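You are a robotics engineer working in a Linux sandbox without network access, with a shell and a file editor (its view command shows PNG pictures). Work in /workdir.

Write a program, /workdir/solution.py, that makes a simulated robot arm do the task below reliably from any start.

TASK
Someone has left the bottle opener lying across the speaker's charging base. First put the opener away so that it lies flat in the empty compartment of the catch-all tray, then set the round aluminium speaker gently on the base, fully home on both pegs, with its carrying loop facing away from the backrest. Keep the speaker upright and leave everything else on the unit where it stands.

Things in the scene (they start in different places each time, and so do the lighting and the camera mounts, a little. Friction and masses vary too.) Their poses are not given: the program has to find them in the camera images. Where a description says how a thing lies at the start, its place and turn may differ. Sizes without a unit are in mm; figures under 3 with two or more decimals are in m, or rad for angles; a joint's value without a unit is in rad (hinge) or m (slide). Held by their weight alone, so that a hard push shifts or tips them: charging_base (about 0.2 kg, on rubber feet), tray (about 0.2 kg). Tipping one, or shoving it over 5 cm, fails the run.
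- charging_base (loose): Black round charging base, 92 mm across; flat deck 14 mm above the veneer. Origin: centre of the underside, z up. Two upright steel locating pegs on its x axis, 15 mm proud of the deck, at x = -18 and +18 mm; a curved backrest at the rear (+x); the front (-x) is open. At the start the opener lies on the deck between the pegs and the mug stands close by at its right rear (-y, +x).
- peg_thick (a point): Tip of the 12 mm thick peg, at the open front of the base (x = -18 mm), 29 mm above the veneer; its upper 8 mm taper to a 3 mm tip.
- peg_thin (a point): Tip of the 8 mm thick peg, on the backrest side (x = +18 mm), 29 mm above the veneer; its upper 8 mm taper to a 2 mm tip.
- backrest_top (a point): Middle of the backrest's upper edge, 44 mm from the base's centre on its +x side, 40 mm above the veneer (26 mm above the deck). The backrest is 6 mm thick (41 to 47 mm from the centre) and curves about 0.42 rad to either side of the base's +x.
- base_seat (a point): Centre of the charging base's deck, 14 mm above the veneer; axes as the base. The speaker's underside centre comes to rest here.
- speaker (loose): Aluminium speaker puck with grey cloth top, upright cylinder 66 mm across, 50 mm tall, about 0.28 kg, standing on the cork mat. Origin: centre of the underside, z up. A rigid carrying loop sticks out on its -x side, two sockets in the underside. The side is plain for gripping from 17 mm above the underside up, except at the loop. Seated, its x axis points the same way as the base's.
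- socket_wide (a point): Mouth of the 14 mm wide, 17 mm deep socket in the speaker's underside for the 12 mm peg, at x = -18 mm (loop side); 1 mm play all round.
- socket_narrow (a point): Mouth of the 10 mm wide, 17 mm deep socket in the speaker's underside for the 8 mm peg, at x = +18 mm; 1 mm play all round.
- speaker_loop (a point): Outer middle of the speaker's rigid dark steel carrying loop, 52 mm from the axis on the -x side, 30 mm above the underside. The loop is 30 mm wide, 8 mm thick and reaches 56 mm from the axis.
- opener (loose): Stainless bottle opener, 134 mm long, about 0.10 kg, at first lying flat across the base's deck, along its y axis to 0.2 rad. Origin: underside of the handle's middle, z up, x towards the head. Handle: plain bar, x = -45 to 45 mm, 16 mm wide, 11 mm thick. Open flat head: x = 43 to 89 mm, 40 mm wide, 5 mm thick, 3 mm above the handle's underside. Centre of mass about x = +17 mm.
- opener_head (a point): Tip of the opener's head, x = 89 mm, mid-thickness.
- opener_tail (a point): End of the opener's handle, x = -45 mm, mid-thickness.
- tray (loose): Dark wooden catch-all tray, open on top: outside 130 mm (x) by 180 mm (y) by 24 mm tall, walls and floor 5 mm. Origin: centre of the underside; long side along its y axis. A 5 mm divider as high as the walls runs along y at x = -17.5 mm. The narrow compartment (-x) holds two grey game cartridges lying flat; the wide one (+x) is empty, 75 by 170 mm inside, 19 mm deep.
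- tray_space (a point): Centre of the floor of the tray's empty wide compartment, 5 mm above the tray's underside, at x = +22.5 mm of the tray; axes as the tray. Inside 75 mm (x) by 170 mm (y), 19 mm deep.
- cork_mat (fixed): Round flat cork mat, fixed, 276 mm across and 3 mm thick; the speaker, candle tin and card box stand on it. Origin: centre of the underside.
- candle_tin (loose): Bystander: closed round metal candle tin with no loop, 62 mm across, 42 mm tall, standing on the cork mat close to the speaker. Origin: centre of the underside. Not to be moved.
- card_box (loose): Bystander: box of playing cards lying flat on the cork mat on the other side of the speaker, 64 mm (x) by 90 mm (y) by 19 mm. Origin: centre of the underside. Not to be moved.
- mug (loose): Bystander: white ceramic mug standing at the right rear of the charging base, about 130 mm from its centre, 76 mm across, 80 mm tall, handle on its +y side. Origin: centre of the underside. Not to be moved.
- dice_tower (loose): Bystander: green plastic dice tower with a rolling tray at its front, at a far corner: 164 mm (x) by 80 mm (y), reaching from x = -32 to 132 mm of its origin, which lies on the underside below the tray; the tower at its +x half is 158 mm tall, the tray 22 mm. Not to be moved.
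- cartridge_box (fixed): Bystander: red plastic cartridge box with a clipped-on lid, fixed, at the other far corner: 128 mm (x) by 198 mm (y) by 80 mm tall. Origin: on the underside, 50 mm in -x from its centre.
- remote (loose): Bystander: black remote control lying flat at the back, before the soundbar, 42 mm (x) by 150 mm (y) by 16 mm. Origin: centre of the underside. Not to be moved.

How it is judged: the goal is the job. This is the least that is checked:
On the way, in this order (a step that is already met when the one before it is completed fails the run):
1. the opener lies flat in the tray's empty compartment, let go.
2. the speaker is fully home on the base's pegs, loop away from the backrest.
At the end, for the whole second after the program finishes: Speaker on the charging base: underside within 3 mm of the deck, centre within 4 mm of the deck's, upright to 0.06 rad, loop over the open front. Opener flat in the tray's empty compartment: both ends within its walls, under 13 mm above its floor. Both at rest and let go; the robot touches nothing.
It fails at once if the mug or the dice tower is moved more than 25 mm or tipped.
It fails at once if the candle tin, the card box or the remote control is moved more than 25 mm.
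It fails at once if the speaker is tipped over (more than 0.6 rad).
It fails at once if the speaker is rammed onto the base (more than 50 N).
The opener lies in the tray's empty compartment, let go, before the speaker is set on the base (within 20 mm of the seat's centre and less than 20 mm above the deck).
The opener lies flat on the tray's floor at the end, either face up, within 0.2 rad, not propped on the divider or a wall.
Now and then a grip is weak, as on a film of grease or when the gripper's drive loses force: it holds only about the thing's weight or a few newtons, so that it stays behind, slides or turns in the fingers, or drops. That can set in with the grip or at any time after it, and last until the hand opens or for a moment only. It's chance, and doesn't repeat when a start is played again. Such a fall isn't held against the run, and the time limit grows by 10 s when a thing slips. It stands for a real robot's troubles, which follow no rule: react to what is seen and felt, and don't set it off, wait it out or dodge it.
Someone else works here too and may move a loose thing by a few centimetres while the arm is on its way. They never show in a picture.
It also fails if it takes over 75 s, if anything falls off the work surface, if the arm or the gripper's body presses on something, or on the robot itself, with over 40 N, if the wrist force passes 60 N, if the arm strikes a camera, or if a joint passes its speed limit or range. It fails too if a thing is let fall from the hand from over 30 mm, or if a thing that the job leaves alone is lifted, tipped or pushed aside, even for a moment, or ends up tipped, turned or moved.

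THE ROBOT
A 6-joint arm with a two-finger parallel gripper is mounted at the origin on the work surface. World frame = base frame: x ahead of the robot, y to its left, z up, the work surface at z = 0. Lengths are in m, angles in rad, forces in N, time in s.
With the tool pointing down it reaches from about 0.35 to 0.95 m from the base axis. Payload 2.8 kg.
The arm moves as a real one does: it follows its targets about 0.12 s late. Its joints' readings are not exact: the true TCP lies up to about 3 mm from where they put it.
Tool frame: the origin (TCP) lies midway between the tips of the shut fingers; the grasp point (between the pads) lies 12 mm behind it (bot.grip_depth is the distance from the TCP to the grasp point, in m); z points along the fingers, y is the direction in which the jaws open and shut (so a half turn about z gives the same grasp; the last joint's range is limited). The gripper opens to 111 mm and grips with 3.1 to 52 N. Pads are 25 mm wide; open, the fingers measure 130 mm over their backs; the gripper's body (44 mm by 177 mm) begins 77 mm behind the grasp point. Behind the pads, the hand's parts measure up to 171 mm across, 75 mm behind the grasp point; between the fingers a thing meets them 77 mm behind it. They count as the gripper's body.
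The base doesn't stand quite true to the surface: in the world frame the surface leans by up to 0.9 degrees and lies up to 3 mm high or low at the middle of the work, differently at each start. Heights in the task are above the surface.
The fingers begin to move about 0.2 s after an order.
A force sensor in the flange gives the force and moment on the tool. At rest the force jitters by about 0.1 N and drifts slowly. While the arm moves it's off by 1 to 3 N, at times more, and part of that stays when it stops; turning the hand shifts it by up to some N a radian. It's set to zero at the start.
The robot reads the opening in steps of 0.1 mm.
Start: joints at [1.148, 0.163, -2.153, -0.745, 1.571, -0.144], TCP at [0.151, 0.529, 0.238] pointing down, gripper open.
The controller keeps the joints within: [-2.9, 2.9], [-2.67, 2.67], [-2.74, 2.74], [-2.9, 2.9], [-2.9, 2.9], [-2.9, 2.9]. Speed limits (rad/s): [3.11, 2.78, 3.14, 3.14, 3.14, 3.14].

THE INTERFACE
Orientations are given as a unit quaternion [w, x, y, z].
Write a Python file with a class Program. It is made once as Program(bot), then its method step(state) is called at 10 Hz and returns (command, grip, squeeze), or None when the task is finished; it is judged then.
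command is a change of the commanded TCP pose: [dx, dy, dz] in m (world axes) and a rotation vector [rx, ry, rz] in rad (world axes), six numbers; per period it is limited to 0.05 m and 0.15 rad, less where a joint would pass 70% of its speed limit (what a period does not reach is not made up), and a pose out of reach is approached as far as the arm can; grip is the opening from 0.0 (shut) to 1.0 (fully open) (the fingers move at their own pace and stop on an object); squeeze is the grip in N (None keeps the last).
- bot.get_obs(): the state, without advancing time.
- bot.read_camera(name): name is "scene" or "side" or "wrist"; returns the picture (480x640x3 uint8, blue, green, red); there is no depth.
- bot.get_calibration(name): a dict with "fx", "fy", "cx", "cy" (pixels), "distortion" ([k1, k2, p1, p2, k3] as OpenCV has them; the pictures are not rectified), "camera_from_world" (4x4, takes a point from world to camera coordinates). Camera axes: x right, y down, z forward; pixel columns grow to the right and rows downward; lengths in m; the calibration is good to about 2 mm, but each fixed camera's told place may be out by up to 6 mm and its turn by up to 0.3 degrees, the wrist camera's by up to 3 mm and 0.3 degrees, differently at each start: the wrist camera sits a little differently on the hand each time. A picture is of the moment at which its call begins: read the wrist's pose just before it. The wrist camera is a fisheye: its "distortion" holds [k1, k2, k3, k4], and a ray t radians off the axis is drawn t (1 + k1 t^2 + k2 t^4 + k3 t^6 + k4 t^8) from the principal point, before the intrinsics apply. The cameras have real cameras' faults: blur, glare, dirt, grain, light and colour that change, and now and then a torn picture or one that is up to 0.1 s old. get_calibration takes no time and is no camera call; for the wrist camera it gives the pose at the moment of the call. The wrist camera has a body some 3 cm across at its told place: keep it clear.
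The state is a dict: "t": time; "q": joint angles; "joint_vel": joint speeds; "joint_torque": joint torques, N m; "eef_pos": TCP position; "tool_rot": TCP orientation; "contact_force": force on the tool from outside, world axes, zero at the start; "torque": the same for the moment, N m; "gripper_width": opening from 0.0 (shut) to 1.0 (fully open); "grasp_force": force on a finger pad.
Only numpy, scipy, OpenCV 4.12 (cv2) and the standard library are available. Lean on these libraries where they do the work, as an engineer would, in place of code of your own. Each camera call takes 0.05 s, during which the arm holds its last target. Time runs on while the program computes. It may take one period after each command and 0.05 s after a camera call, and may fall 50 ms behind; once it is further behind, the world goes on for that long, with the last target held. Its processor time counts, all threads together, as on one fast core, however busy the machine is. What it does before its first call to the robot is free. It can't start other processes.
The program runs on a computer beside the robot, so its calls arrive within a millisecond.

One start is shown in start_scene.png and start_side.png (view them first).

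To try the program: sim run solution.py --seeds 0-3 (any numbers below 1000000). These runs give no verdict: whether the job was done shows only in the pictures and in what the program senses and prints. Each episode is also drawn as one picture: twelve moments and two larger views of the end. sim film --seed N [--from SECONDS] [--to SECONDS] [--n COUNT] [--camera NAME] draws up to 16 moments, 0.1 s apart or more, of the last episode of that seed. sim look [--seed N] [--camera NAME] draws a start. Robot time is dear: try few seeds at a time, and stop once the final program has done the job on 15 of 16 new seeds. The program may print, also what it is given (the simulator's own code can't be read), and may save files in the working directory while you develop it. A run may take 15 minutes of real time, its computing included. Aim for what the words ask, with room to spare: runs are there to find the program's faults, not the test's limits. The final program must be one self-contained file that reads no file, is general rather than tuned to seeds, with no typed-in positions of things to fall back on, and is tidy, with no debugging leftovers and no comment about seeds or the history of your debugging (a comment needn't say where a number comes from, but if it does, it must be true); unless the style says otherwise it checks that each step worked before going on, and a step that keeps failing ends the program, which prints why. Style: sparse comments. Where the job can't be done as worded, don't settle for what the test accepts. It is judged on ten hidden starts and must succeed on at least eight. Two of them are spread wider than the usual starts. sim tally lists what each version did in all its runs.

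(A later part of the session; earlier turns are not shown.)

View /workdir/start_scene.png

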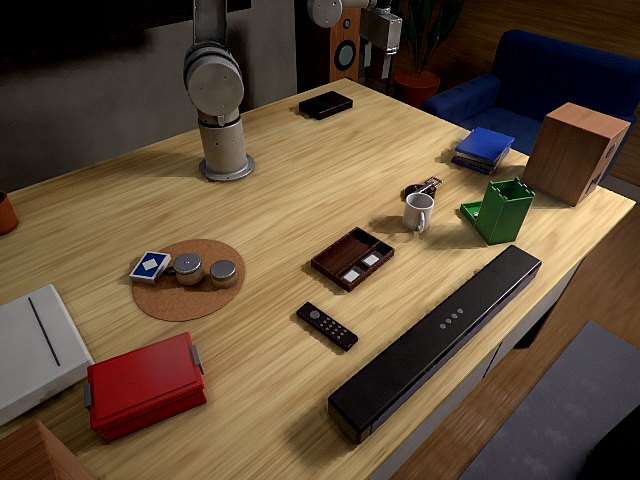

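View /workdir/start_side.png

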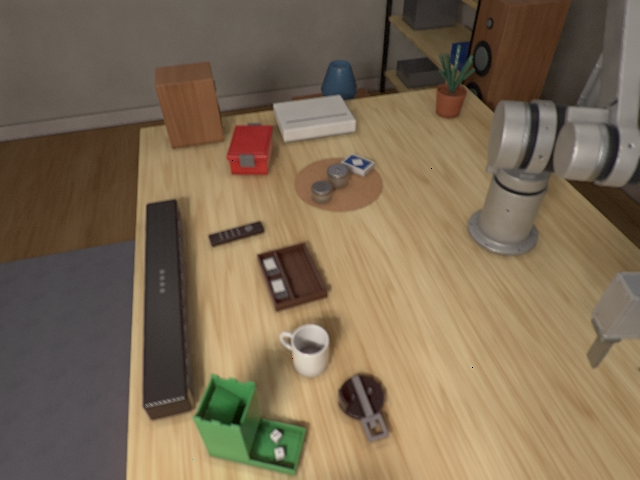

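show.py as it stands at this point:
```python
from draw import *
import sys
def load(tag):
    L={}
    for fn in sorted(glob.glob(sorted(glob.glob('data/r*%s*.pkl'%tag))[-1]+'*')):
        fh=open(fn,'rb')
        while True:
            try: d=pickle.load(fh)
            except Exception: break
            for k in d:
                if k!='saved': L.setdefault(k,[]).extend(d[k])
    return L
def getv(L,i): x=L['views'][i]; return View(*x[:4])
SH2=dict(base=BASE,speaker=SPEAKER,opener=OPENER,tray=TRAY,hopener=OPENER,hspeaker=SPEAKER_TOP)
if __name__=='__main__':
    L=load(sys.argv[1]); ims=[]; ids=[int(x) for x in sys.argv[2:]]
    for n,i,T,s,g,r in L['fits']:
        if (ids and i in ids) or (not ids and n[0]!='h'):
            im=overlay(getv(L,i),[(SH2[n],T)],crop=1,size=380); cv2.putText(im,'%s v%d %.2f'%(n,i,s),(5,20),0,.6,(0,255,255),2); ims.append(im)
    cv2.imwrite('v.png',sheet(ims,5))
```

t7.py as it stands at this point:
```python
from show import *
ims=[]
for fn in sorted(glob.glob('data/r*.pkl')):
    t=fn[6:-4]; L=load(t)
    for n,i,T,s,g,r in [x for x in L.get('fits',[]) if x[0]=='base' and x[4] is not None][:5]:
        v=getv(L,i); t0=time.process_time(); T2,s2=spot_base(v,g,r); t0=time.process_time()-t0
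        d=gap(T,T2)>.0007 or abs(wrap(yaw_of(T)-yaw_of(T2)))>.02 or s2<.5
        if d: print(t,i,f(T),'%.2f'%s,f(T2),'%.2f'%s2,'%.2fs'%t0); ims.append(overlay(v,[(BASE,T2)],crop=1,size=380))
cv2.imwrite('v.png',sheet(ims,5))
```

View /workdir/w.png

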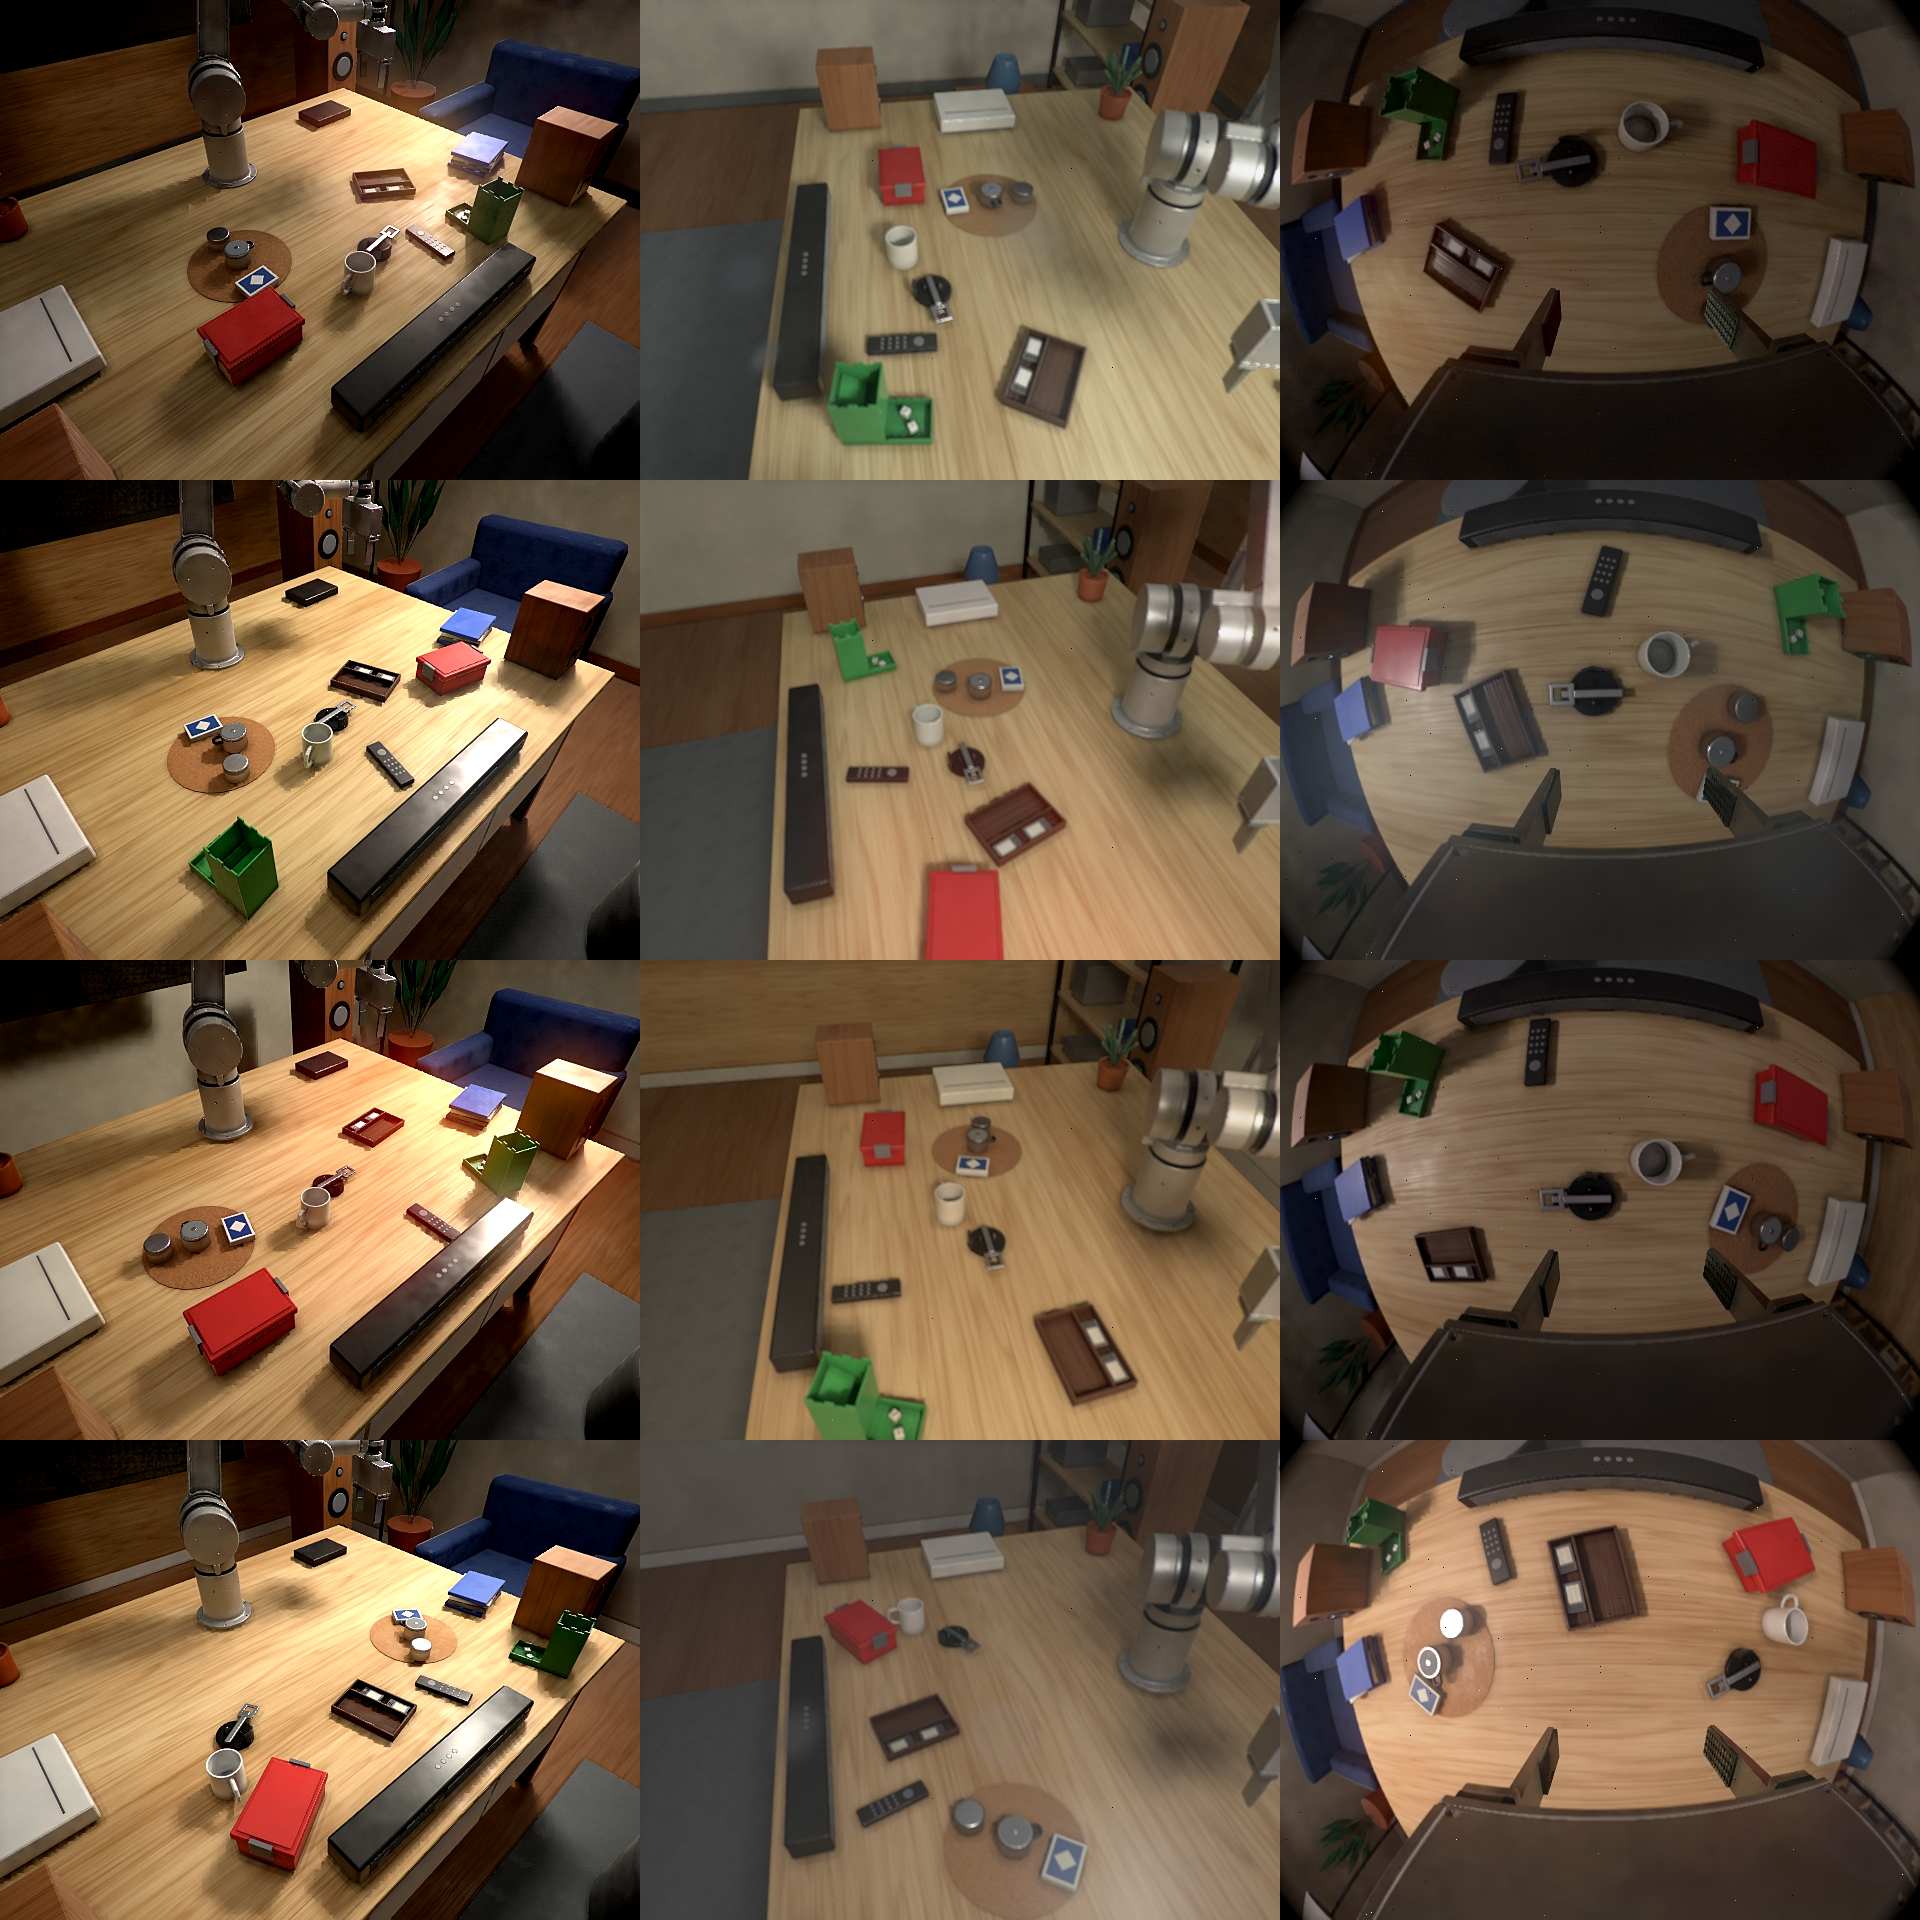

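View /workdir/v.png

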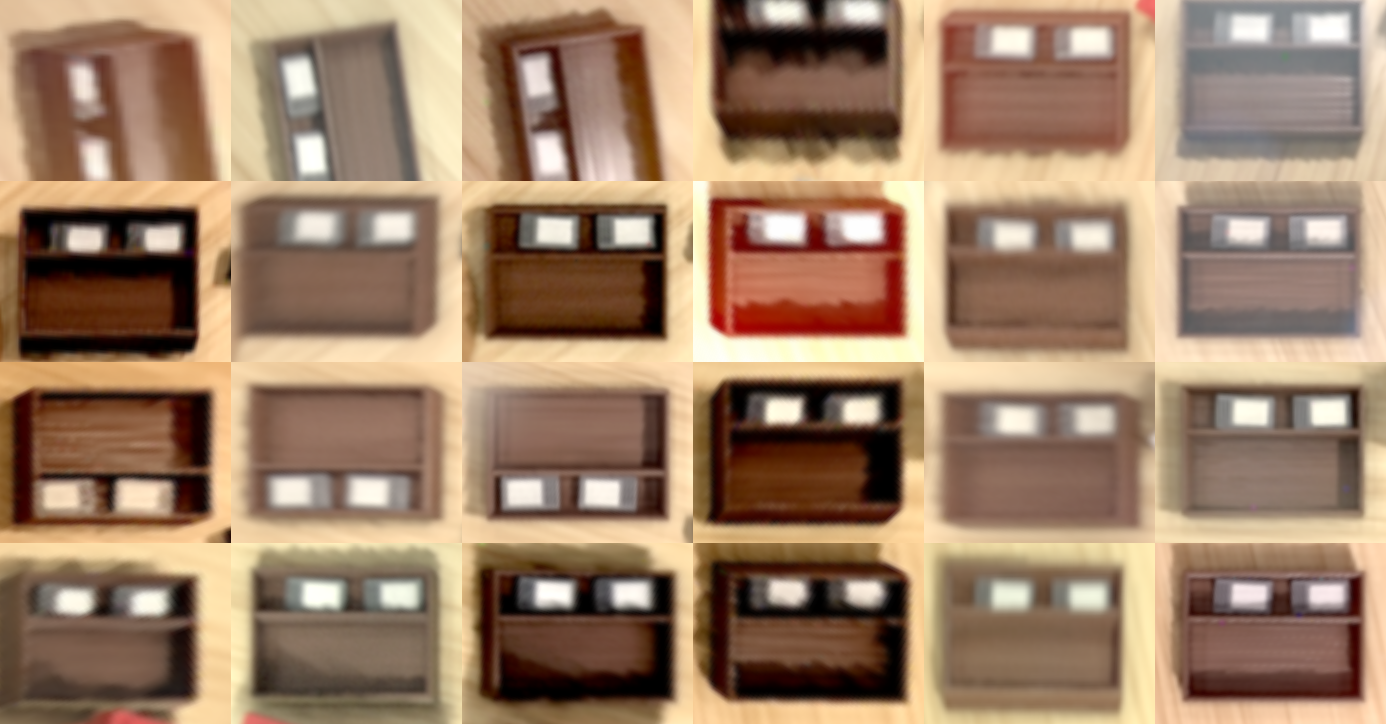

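```bash
cd /workdir && cat > t7.py <<'E'
from show import *
S=pickle.load(open('svall.pkl','rb')); ims=[]
middle, reach = (0.55, 0.0), (0.3, 0.56)
lab=[chain([(-54,y-20),(-26,y-20),(-26,y+20),(-54,y+20),(-54,y-20)],13,-1,7) for y in (-24,54)]
TF=Shape(mirrored(chain([(-65, 0), (-65, -90), (65, -90), (65, 0)], 24, 1, 10, foot=0)),*lab)
acc=0
for k,R in S.items():
    vs=[View(*x) for x in R]; t=time.process_time()
    c=search(TF,vs,middle,reach,0,turns(.1),4*MM,12); t=time.process_time()-t
    T,s=c[0]; far=next((b for B,b in c if gap(B,T)>.05),0)
    b=search(BASE_DISC,vs,middle,reach,0,step=3*MM,count=3); base=b[0][0]
    cans = search(TIN, vs, middle, reach, 7 * MM, step=3*MM, count=25); mats = search(MAT, vs, middle, reach, 0, step=4 * MM, count=25)
    tr=sorted(((m + a + b_ - 2 * gap(A, M), M, A, B) for M, m in mats for A, a in cans for B, b_ in cans if gap(A, M) < 0.11 and gap(B, M) < 0.14 and gap(A, B) > 0.06 and gap(M, base) > 0.15),key=lambda x:-x[0])
    o=next((x[0] for x in tr if gap(x[2],tr[0][2])>.11),0)
    print(k,'tray',f(T),'%.2f/%.2f cc %.2f %.2fs'%(s,far,cartridge_contrast(vs,T),t),' base %.2f/%.2f'%(b[0][1],b[1][1]),' mat %.2f/%.2f'%(tr[0][0],o),'sp-mat %d tin-mat %d tin-sp %d'%(1e3*gap(tr[0][1],tr[0][2]),1e3*gap(tr[0][1],tr[0][3]),1e3*gap(tr[0][3],tr[0][2])))
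    im=vs[2].colours(apply(T,plane((0,0),(90,115),.015,.001))); ims.append(np.uint8(255*np.clip(im/np.percentile(im,99),0,1)**.7))
cv2.imwrite('v.png',sheet(ims,7))
E
python3 t7.py
```

View /workdir/v.png

```text
304893 tray (550.0 -8.0 0.0 | -2.4 t0.0) 0.59/0.32 cc 0.96 0.12s  base 0.53/0.37  mat 1.62/0.85 sp-mat 6 tin-mat 91 tin-sp 95
305805 tray (482.0 212.0 0.0 | -59.7 t0.0) 0.52/0.34 cc 0.71 0.13s  base 0.75/0.40  mat 1.68/0.94 sp-mat 7 tin-mat 101 tin-sp 94
309931 tray (494.0 248.0 0.0 | -36.8 t0.0) 0.60/0.35 cc 0.70 0.14s  base 0.69/0.40  mat 1.83/0.90 sp-mat 6 tin-mat 90 tin-sp 86
315301 tray (394.0 300.0 0.0 | 146.6 t0.0) 0.46/0.26 cc 0.26 0.13s  base 0.63/0.45  mat 1.87/0.81 sp-mat 6 tin-mat 92 tin-sp 97
315681 tray (634.0 -136.0 0.0 | -36.8 t0.0) 0.64/0.27 cc 1.53 0.13s  base 0.62/0.41  mat 1.58/0.92 sp-mat 3 tin-mat 66 tin-sp 63
320085 tray (414.0 324.0 0.0 | -31.0 t0.0) 0.38/0.28 cc 0.00 0.13s  base 0.68/0.41  mat 1.87/1.50 sp-mat 10 tin-mat 93 tin-sp 84
320569 tray (494.0 0.0 0.0 | 100.7 t0.0) 0.61/0.33 cc 0.92 0.13s  base 0.62/0.36  mat 1.59/0.78 sp-mat 10 tin-mat 94 tin-sp 87
329164 tray (634.0 -12.0 0.0 | 66.4 t0.0) 0.73/0.32 cc 0.99 0.13s  base 0.65/0.41  mat 1.66/0.80 sp-mat 6 tin-mat 88 tin-sp 92
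329516 tray (462.0 388.0 0.0 | -174.3 t0.0) 0.54/0.37 cc 0.86 0.13s  base 0.58/0.36  mat 1.42/0.87 sp-mat 8 tin-mat 93 tin-sp 85
331103 tray (658.0 44.0 0.0 | -76.9 t0.0) 0.73/0.29 cc 0.93 0.13s  base 0.79/0.41  mat 1.87/0.86 sp-mat 7 tin-mat 94 tin-sp 102
332271 tray (494.0 376.0 0.0 | -117.0 t0.0) 0.58/0.34 cc 0.91 0.12s  base 0.66/0.47  mat 1.79/1.36 sp-mat 74 tin-mat 93 tin-sp 106
338000 tray (454.0 332.0 0.0 | 83.6 t0.0) 0.63/0.33 cc 1.39 0.13s  base 0.62/0.51  mat 1.45/1.23 sp-mat 12 tin-mat 94 tin-sp 84
340028 tray (610.0 -44.0 0.0 | 169.5 t0.0) 0.70/0.40 cc 1.14 0.13s  base 0.53/0.49  mat 2.15/1.26 sp-mat 4 tin-mat 81 tin-sp 85
348534 tray (490.0 36.0 0.0 | -2.4 t0.0) 0.35/0.23 cc 0.90 0.12s  base 0.56/0.40  mat 1.77/0.96 sp-mat 5 tin-mat 93 tin-sp 93
351544 tray (458.0 232.0 0.0 | -71.1 t0.0) 0.39/0.29 cc 0.45 0.12s  base 0.63/0.41  mat 1.87/0.83 sp-mat 44 tin-mat 96 tin-sp 107
360858 tray (386.0 -364.0 0.0 | 163.8 t0.0) 0.67/0.33 cc 1.35 0.12s  base 0.57/0.48  mat 1.60/0.82 sp-mat 6 tin-mat 98 tin-sp 102
366759 tray (658.0 64.0 0.0 | -162.8 t0.0) 0.74/0.39 cc 1.06 0.14s  base 0.67/0.41  mat 1.92/1.55 sp-mat 13 tin-mat 84 tin-sp 78
34065 tray (478.0 348.0 0.0 | -82.6 t0.0) 0.62/0.36 cc 0.97 0.14s  base 0.65/0.45  mat 1.76/1.07 sp-mat 4 tin-mat 95 tin-sp 99
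325527 tray (438.0 236.0 0.0 | -36.8 t0.0) 0.40/0.26 cc 0.59 0.15s  base 0.63/0.39  mat 1.78/0.94 sp-mat 3 tin-mat 89 tin-sp 89
320813 tray (354.0 356.0 0.0 | 3.3 t0.0) 0.30/0.30 cc 0.77 0.13s  base 0.68/0.41  mat 1.79/1.11 sp-mat 11 tin-mat 82 tin-sp 71
321462 tray (434.0 276.0 0.0 | 95.0 t0.0) 0.50/0.30 cc 0.80 0.11s  base 0.58/0.39  mat 1.52/1.24 sp-mat 65 tin-mat 90 tin-sp 106
323049 tray (522.0 312.0 0.0 | -111.2 t0.0) 0.52/0.31 cc 0.99 0.12s  base 0.72/0.41  mat 2.01/0.89 sp-mat 8 tin-mat 93 tin-sp 87
334842 tray (530.0 100.0 0.0 | -94.1 t0.0) 0.74/0.31 cc 1.51 0.11s  base 0.66/0.47  mat 1.85/1.62 sp-mat 5 tin-mat 93 tin-sp 91
337492 tray (638.0 32.0 0.0 | 123.7 t0.0) 0.63/0.32 cc 0.92 0.12s  base 0.73/0.47  mat 2.12/0.95 sp-mat 8 tin-mat 83 tin-sp 91
335780 tray (430.0 244.0 0.0 | -82.6 t0.0) 0.45/0.33 cc 0.82 0.12s  base 0.73/0.45  mat 2.13/0.83 sp-mat 5 tin-mat 96 tin-sp 99
348716 tray (526.0 212.0 0.0 | -157.1 t0.0) 0.63/0.30 cc 1.26 0.11s  base 0.68/0.45  mat 1.87/0.78 sp-mat 11 tin-mat 96 tin-sp 88
300992 tray (622.0 -108.0 0.0 | -88.3 t0.0) 0.68/0.33 cc 1.11 0.11s  base 0.48/0.41  mat 1.26/0.91 sp-mat 32 tin-mat 88 tin-sp 84
359207 tray (562.0 384.0 0.0 | -53.9 t0.0) 0.49/0.32 cc 0.56 0.11s  base 0.74/0.56  mat 2.09/0.92 sp-mat 2 tin-mat 86 tin-sp 84
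305483 tray (450.0 -52.0 0.0 | 3.3 t0.0) 0.70/0.38 cc 1.26 0.11s  base 0.67/0.46  mat 1.74/1.19 sp-mat 1 tin-mat 90 tin-sp 89
314730 tray (530.0 372.0 0.0 | 14.8 t0.0) 0.56/0.32 cc 1.29 0.11s  base 0.62/0.36  mat 1.88/0.80 sp-mat 3 tin-mat 94 tin-sp 93
308640 tray (510.0 40.0 0.0 | 77.8 t0.0) 0.63/0.33 cc 1.25 0.12s  base 0.73/0.40  mat 1.86/1.52 sp-mat 10 tin-mat 94 tin-sp 84
```

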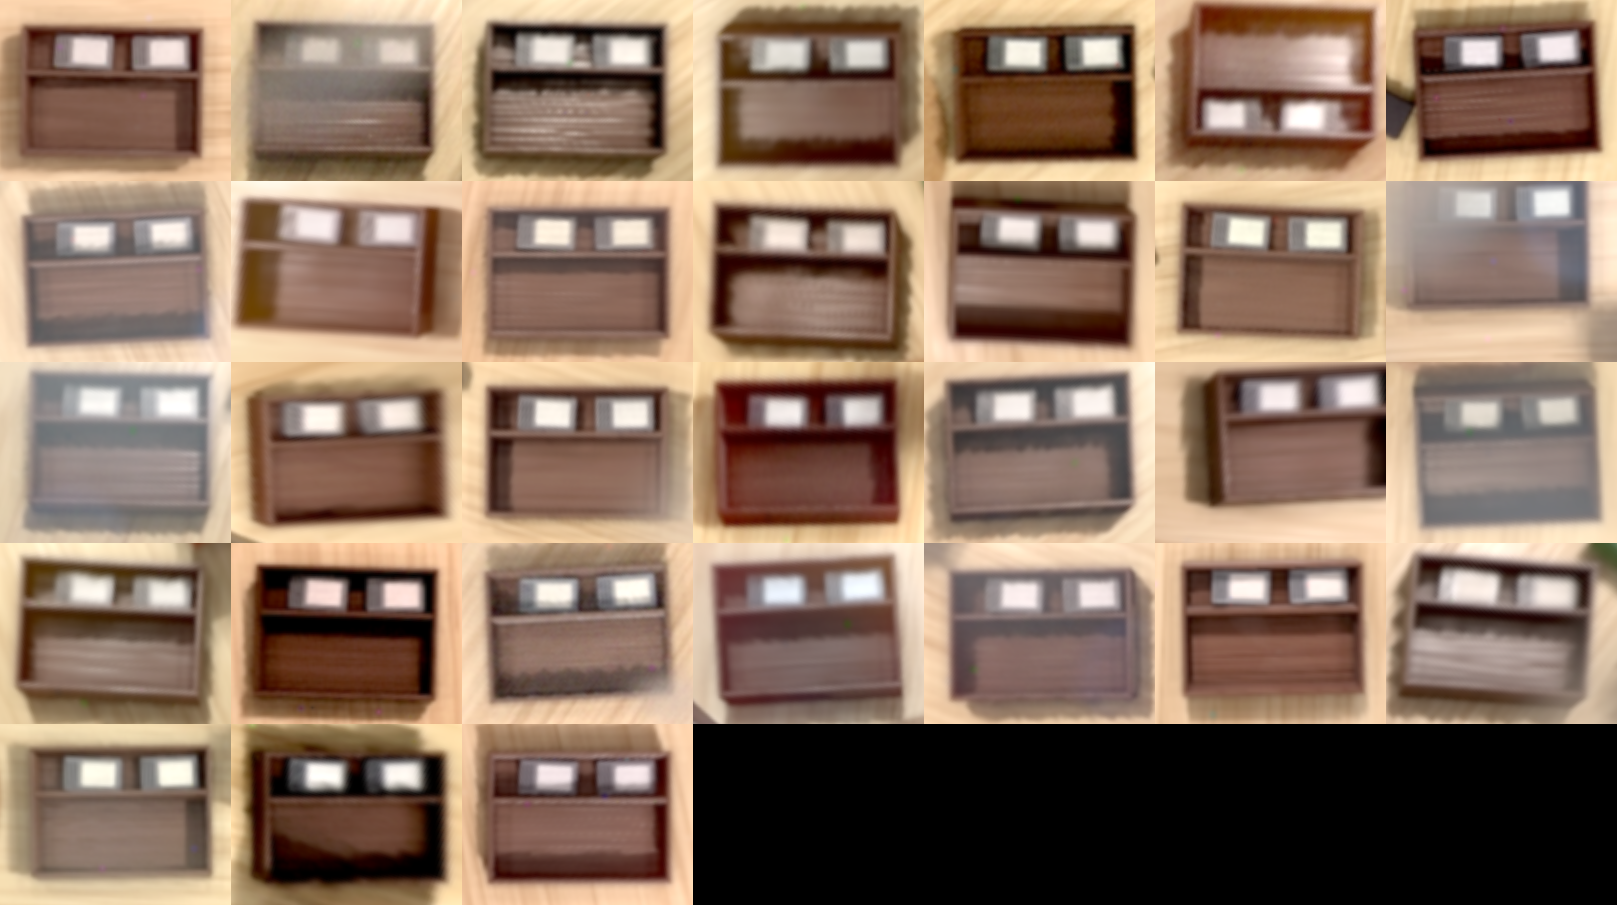

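```bash
cd /workdir && cat > t7.py <<'E'
from show import *
S=pickle.load(open('svall.pkl','rb')); ims=[]
middle, reach = (0.55, 0.0), (0.3, 0.56)
lab=[chain([(-54,y-20),(-26,y-20),(-26,y+20),(-54,y+20),(-54,y-20)],13,-1,7) for y in (-24,54)]
TF=Shape(mirrored(chain([(-65, 0), (-65, -90), (65, -90), (65, 0)], 24, 1, 10, foot=0)),*lab)
for k,R in S.items():
    vs=[View(*x) for x in R]; t=time.process_time()
    c=search(TF,vs,middle,reach,0,turns(.1),4*MM,5)
    out=[]
    for T,s in c:
        for flip in (0,PI):
            r=[search(TF,[v],T[:2,3],.04,0,turns(.05,yaw_of(T)+flip,.17),3*MM)[0] for v in vs]
            out.append((np.mean([x[1] for x in r]),r[2][0],[round(float(x[1]),2) for x in r]))
    out.sort(key=lambda x:-x[0]); s,T,pv=out[0]; t=time.process_time()-t
    far=next((b for b,B,_ in out if gap(B,T)>.06),0); fl=next((b for b,B,_ in out if abs(wrap(yaw_of(B)-yaw_of(T)))>1),0)
    t2=time.process_time(); bs=[]
    for B,b in search(BASE_DISC,vs,middle,reach,0,step=3*MM,count=4):
        m=max(s_-4*abs(gap(M,B)-.13) for M,s_ in search(MUG,vs,B[:2,3],.18,0,step=3*MM,count=6))
        o=search(OPENER,vs,B[:2,3],.04,14*MM,turns(.1),2*MM)[0][1]
        bs.append('%.2f+%.2f+%.2f=%.2f'%(b,m,o,b+m+o))
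    print(k,'tray',f(T),'%.2f far %.2f flip %.2f'%(s,far,fl),pv,'%.2fs'%t,' '.join(bs),'%.2fs'%(time.process_time()-t2))
    im=vs[2].colours(apply(T,plane((0,0),(90,115),.015,.001))); ims.append(np.uint8(255*np.clip(im/np.percentile(im,99),0,1)**.7))
cv2.imwrite('v.png',sheet(ims,7))
E
python3 t7.py
```

View /workdir/v.png

```text
304893 tray (552.0 -12.0 0.0 | -3.5 t0.0) 0.76 far 0.37 flip 0.50 [0.61, 0.77, 0.91] 0.32s 0.53+0.59+0.52=1.64 0.37+0.43+0.30=1.10 0.36+0.25+0.50=1.10 0.35+0.29+0.50=1.14 0.21s
305805 tray (482.0 209.0 0.0 | -60.8 t0.0) 0.69 far 0.41 flip 0.51 [0.6, 0.79, 0.68] 0.25s 0.75+0.65+0.55=1.94 0.40+0.14+0.47=1.01 0.40+0.21+0.46=1.06 0.38+0.19+0.50=1.07 0.20s
309931 tray (493.0 242.0 0.0 | -37.9 t0.0) 0.67 far 0.41 flip 0.48 [0.56, 0.82, 0.64] 0.24s 0.69+0.68+0.54=1.90 0.40+0.34+0.46=1.20 0.36+0.25+0.45=1.06 0.34+0.33+0.33=1.00 0.20s
315301 tray (391.0 300.0 0.0 | 148.3 t0.0) 0.69 far 0.36 flip 0.55 [0.57, 0.81, 0.7] 0.25s 0.63+0.44+0.44=1.51 0.45+0.23+0.52=1.20 0.39+0.28+0.48=1.16 0.39+0.37+0.33=1.08 0.19s
315681 tray (640.0 -133.0 0.0 | -35.0 t0.0) 0.83 far 0.44 flip 0.60 [0.75, 0.8, 0.93] 0.28s 0.62+0.51+0.46=1.59 0.41+0.18+0.43=1.02 0.40+0.18+0.39=0.98 0.39+0.29+0.22=0.90 0.18s
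320085 tray (414.0 345.0 0.0 | 147.8 t0.0) 0.59 far 0.54 flip 0.54 [0.45, 0.74, 0.57] 0.23s 0.68+0.65+0.60=1.94 0.41+0.16+0.50=1.07 0.39+0.24+0.49=1.11 0.37+0.27+0.46=1.10 0.17s
320569 tray (488.0 -3.0 0.0 | 102.5 t0.0) 0.72 far 0.41 flip 0.49 [0.58, 0.71, 0.88] 0.24s 0.62+0.61+0.54=1.77 0.36+0.25+0.43=1.03 0.33+0.27+0.43=1.02 0.31+0.36+0.27=0.94 0.17s
329164 tray (634.0 -9.0 0.0 | 68.1 t0.0) 0.77 far 0.40 flip 0.53 [0.79, 0.74, 0.8] 0.23s 0.65+0.64+0.54=1.84 0.41+0.13+0.46=1.00 0.36+0.15+0.46=0.96 0.35+0.24+0.46=1.04 0.16s
329516 tray (466.0 395.0 0.0 | -174.9 t0.0) 0.70 far 0.44 flip 0.50 [0.45, 0.89, 0.77] 0.22s 0.58+0.47+0.46=1.51 0.36+0.19+0.33=0.88 0.35+0.23+0.46=1.05 0.34+0.15+0.33=0.83 0.17s
331103 tray (661.0 41.0 0.0 | -75.1 t0.0) 0.75 far 0.36 flip 0.52 [0.68, 0.78, 0.8] 0.25s 0.79+0.64+0.63=2.06 0.41+0.31+0.45=1.17 0.36+0.15+0.43=0.94 0.36+0.23+0.45=1.04 0.23s
332271 tray (482.0 378.0 0.0 | -120.5 t0.0) 0.68 far 0.42 flip 0.49 [0.56, 0.88, 0.6] 0.31s 0.66+0.47+0.44=1.57 0.47+0.20+0.25=0.92 0.38+0.26+0.31=0.95 0.37+0.32+0.53=1.23 0.20s
338000 tray (451.0 332.0 0.0 | 79.5 t0.0) 0.68 far 0.00 flip 0.51 [0.52, 0.77, 0.74] 0.24s 0.62+0.68+0.57=1.88 0.51+0.25+0.52=1.28 0.43+0.11+0.51=1.05 0.42+0.28+0.53=1.22 0.19s
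340028 tray (610.0 -41.0 0.0 | 165.5 t0.0) 0.82 far 0.46 flip 0.59 [0.75, 0.79, 0.93] 0.23s 0.53+0.55+0.52=1.60 0.49+0.24+0.49=1.22 0.41+0.24+0.53=1.18 0.35+0.48+0.35=1.19 0.21s
348534 tray (459.0 36.0 0.0 | -0.2 t0.0) 0.79 far 0.31 flip 0.57 [0.72, 0.83, 0.81] 0.26s 0.56+0.48+0.52=1.55 0.40+0.14+0.39=0.94 0.33+0.19+0.38=0.90 0.31+0.19+0.30=0.80 0.21s
351544 tray (458.0 250.0 0.0 | -72.3 t0.0) 0.68 far 0.31 flip 0.49 [0.55, 0.86, 0.63] 0.27s 0.63+0.52+0.48=1.63 0.41+0.38+0.45=1.25 0.34+0.15+0.46=0.95 0.34+0.22+0.48=1.04 0.20s
360858 tray (381.0 -364.0 0.0 | 165.5 t0.0) 0.81 far 0.40 flip 0.57 [0.8, 0.77, 0.86] 0.28s 0.57+0.57+0.52=1.66 0.48+0.24+0.37=1.09 0.45+0.29+0.48=1.22 0.40+0.21+0.49=1.10 0.20s
366759 tray (658.0 67.0 0.0 | -164.0 t0.0) 0.84 far 0.47 flip 0.62 [0.78, 0.84, 0.91] 0.26s 0.67+0.64+0.62=1.93 0.41+0.16+0.47=1.05 0.39+0.24+0.48=1.11 0.38+0.18+0.55=1.11 0.20s
34065 tray (475.0 348.0 0.0 | -80.9 t0.0) 0.70 far 0.41 flip 0.53 [0.59, 0.85, 0.67] 0.23s 0.65+0.65+0.52=1.82 0.45+0.25+0.50=1.21 0.40+0.30+0.49=1.20 0.37+0.29+0.31=0.97 0.15s
325527 tray (426.0 245.0 0.0 | -35.0 t0.0) 0.65 far 0.34 flip 0.47 [0.53, 0.81, 0.62] 0.21s 0.63+0.64+0.55=1.82 0.39+0.14+0.45=0.98 0.38+0.29+0.30=0.96 0.35+0.20+0.48=1.03 0.15s
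320813 tray (333.0 386.0 0.0 | 5.1 t0.0) 0.75 far 0.39 flip 0.48 [0.65, 0.87, 0.73] 0.25s 0.68+0.64+0.57=1.89 0.41+0.17+0.50=1.08 0.35+0.15+0.41=0.91 0.32+0.04+0.38=0.74 0.15s
321462 tray (428.0 273.0 0.0 | 96.7 t0.0) 0.67 far 0.44 flip 0.51 [0.53, 0.83, 0.66] 0.21s 0.58+0.45+0.46=1.49 0.39+0.14+0.25=0.78 0.38+0.18+0.46=1.03 0.35+0.08+0.48=0.91 0.16s
323049 tray (521.0 313.0 0.0 | -115.3 t0.0) 0.66 far 0.41 flip 0.46 [0.51, 0.85, 0.61] 0.22s 0.72+0.44+0.51=1.67 0.41+0.25+0.53=1.19 0.41+0.25+0.55=1.20 0.39+0.16+0.44=1.00 0.15s
334842 tray (530.0 97.0 0.0 | -95.2 t0.0) 0.76 far 0.00 flip 0.58 [0.53, 0.87, 0.89] 0.22s 0.66+0.54+0.53=1.74 0.47+0.08+0.52=1.07 0.47+0.23+0.44=1.14 0.47+0.24+0.49=1.20 0.16s
337492 tray (635.0 31.0 0.0 | 127.8 t0.0) 0.69 far 0.00 flip 0.50 [0.58, 0.7, 0.77] 0.21s 0.73+0.74+0.75=2.22 0.47+0.20+0.49=1.16 0.39+0.19+0.49=1.07 0.38+0.23+0.43=1.05 0.14s
335780 tray (429.0 247.0 0.0 | -77.5 t0.0) 0.66 far 0.00 flip 0.50 [0.49, 0.85, 0.63] 0.24s 0.73+0.66+0.53=1.93 0.45+0.23+0.53=1.21 0.42+0.57+0.53=1.52 0.38+0.14+0.48=0.99 0.24s
348716 tray (524.0 203.0 0.0 | -155.4 t0.0) 0.77 far 0.31 flip 0.51 [0.69, 0.89, 0.72] 0.31s 0.68+0.51+0.48=1.67 0.45+0.21+0.42=1.08 0.38+0.17+0.43=0.98 0.33+0.21+0.35=0.90 0.23s
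300992 tray (625.0 -105.0 0.0 | -86.6 t0.0) 0.80 far 0.45 flip 0.53 [0.79, 0.74, 0.87] 0.31s 0.48+0.48+0.46=1.41 0.41+0.23+0.44=1.07 0.38+0.32+0.28=0.97 0.35+0.27+0.46=1.08 0.23s
359207 tray (550.0 387.0 0.0 | -60.8 t0.0) 0.64 far 0.40 flip 0.47 [0.56, 0.88, 0.47] 0.31s 0.74+0.71+0.63=2.08 0.56+0.33+0.56=1.44 0.41+0.29+0.54=1.25 0.35+0.23+0.58=1.16 0.24s
305483 tray (447.0 -46.0 0.0 | 5.1 t0.0) 0.79 far 0.41 flip 0.53 [0.69, 0.79, 0.9] 0.32s 0.67+0.54+0.49=1.70 0.46+0.43+0.42=1.31 0.39+0.19+0.50=1.08 0.39+0.18+0.29=0.85 0.24s
314730 tray (529.0 374.0 0.0 | 16.5 t0.0) 0.77 far 0.38 flip 0.52 [0.71, 0.84, 0.75] 0.32s 0.62+0.69+0.56=1.87 0.36+0.24+0.36=0.96 0.35+0.14+0.44=0.93 0.34+0.13+0.35=0.83 0.24s
308640 tray (507.0 40.0 0.0 | 76.7 t0.0) 0.72 far 0.41 flip 0.57 [0.71, 0.72, 0.71] 0.31s 0.73+0.54+0.49=1.76 0.40+0.17+0.49=1.07 0.40+0.22+0.28=0.90 0.39+0.19+0.44=1.02 0.23s
```

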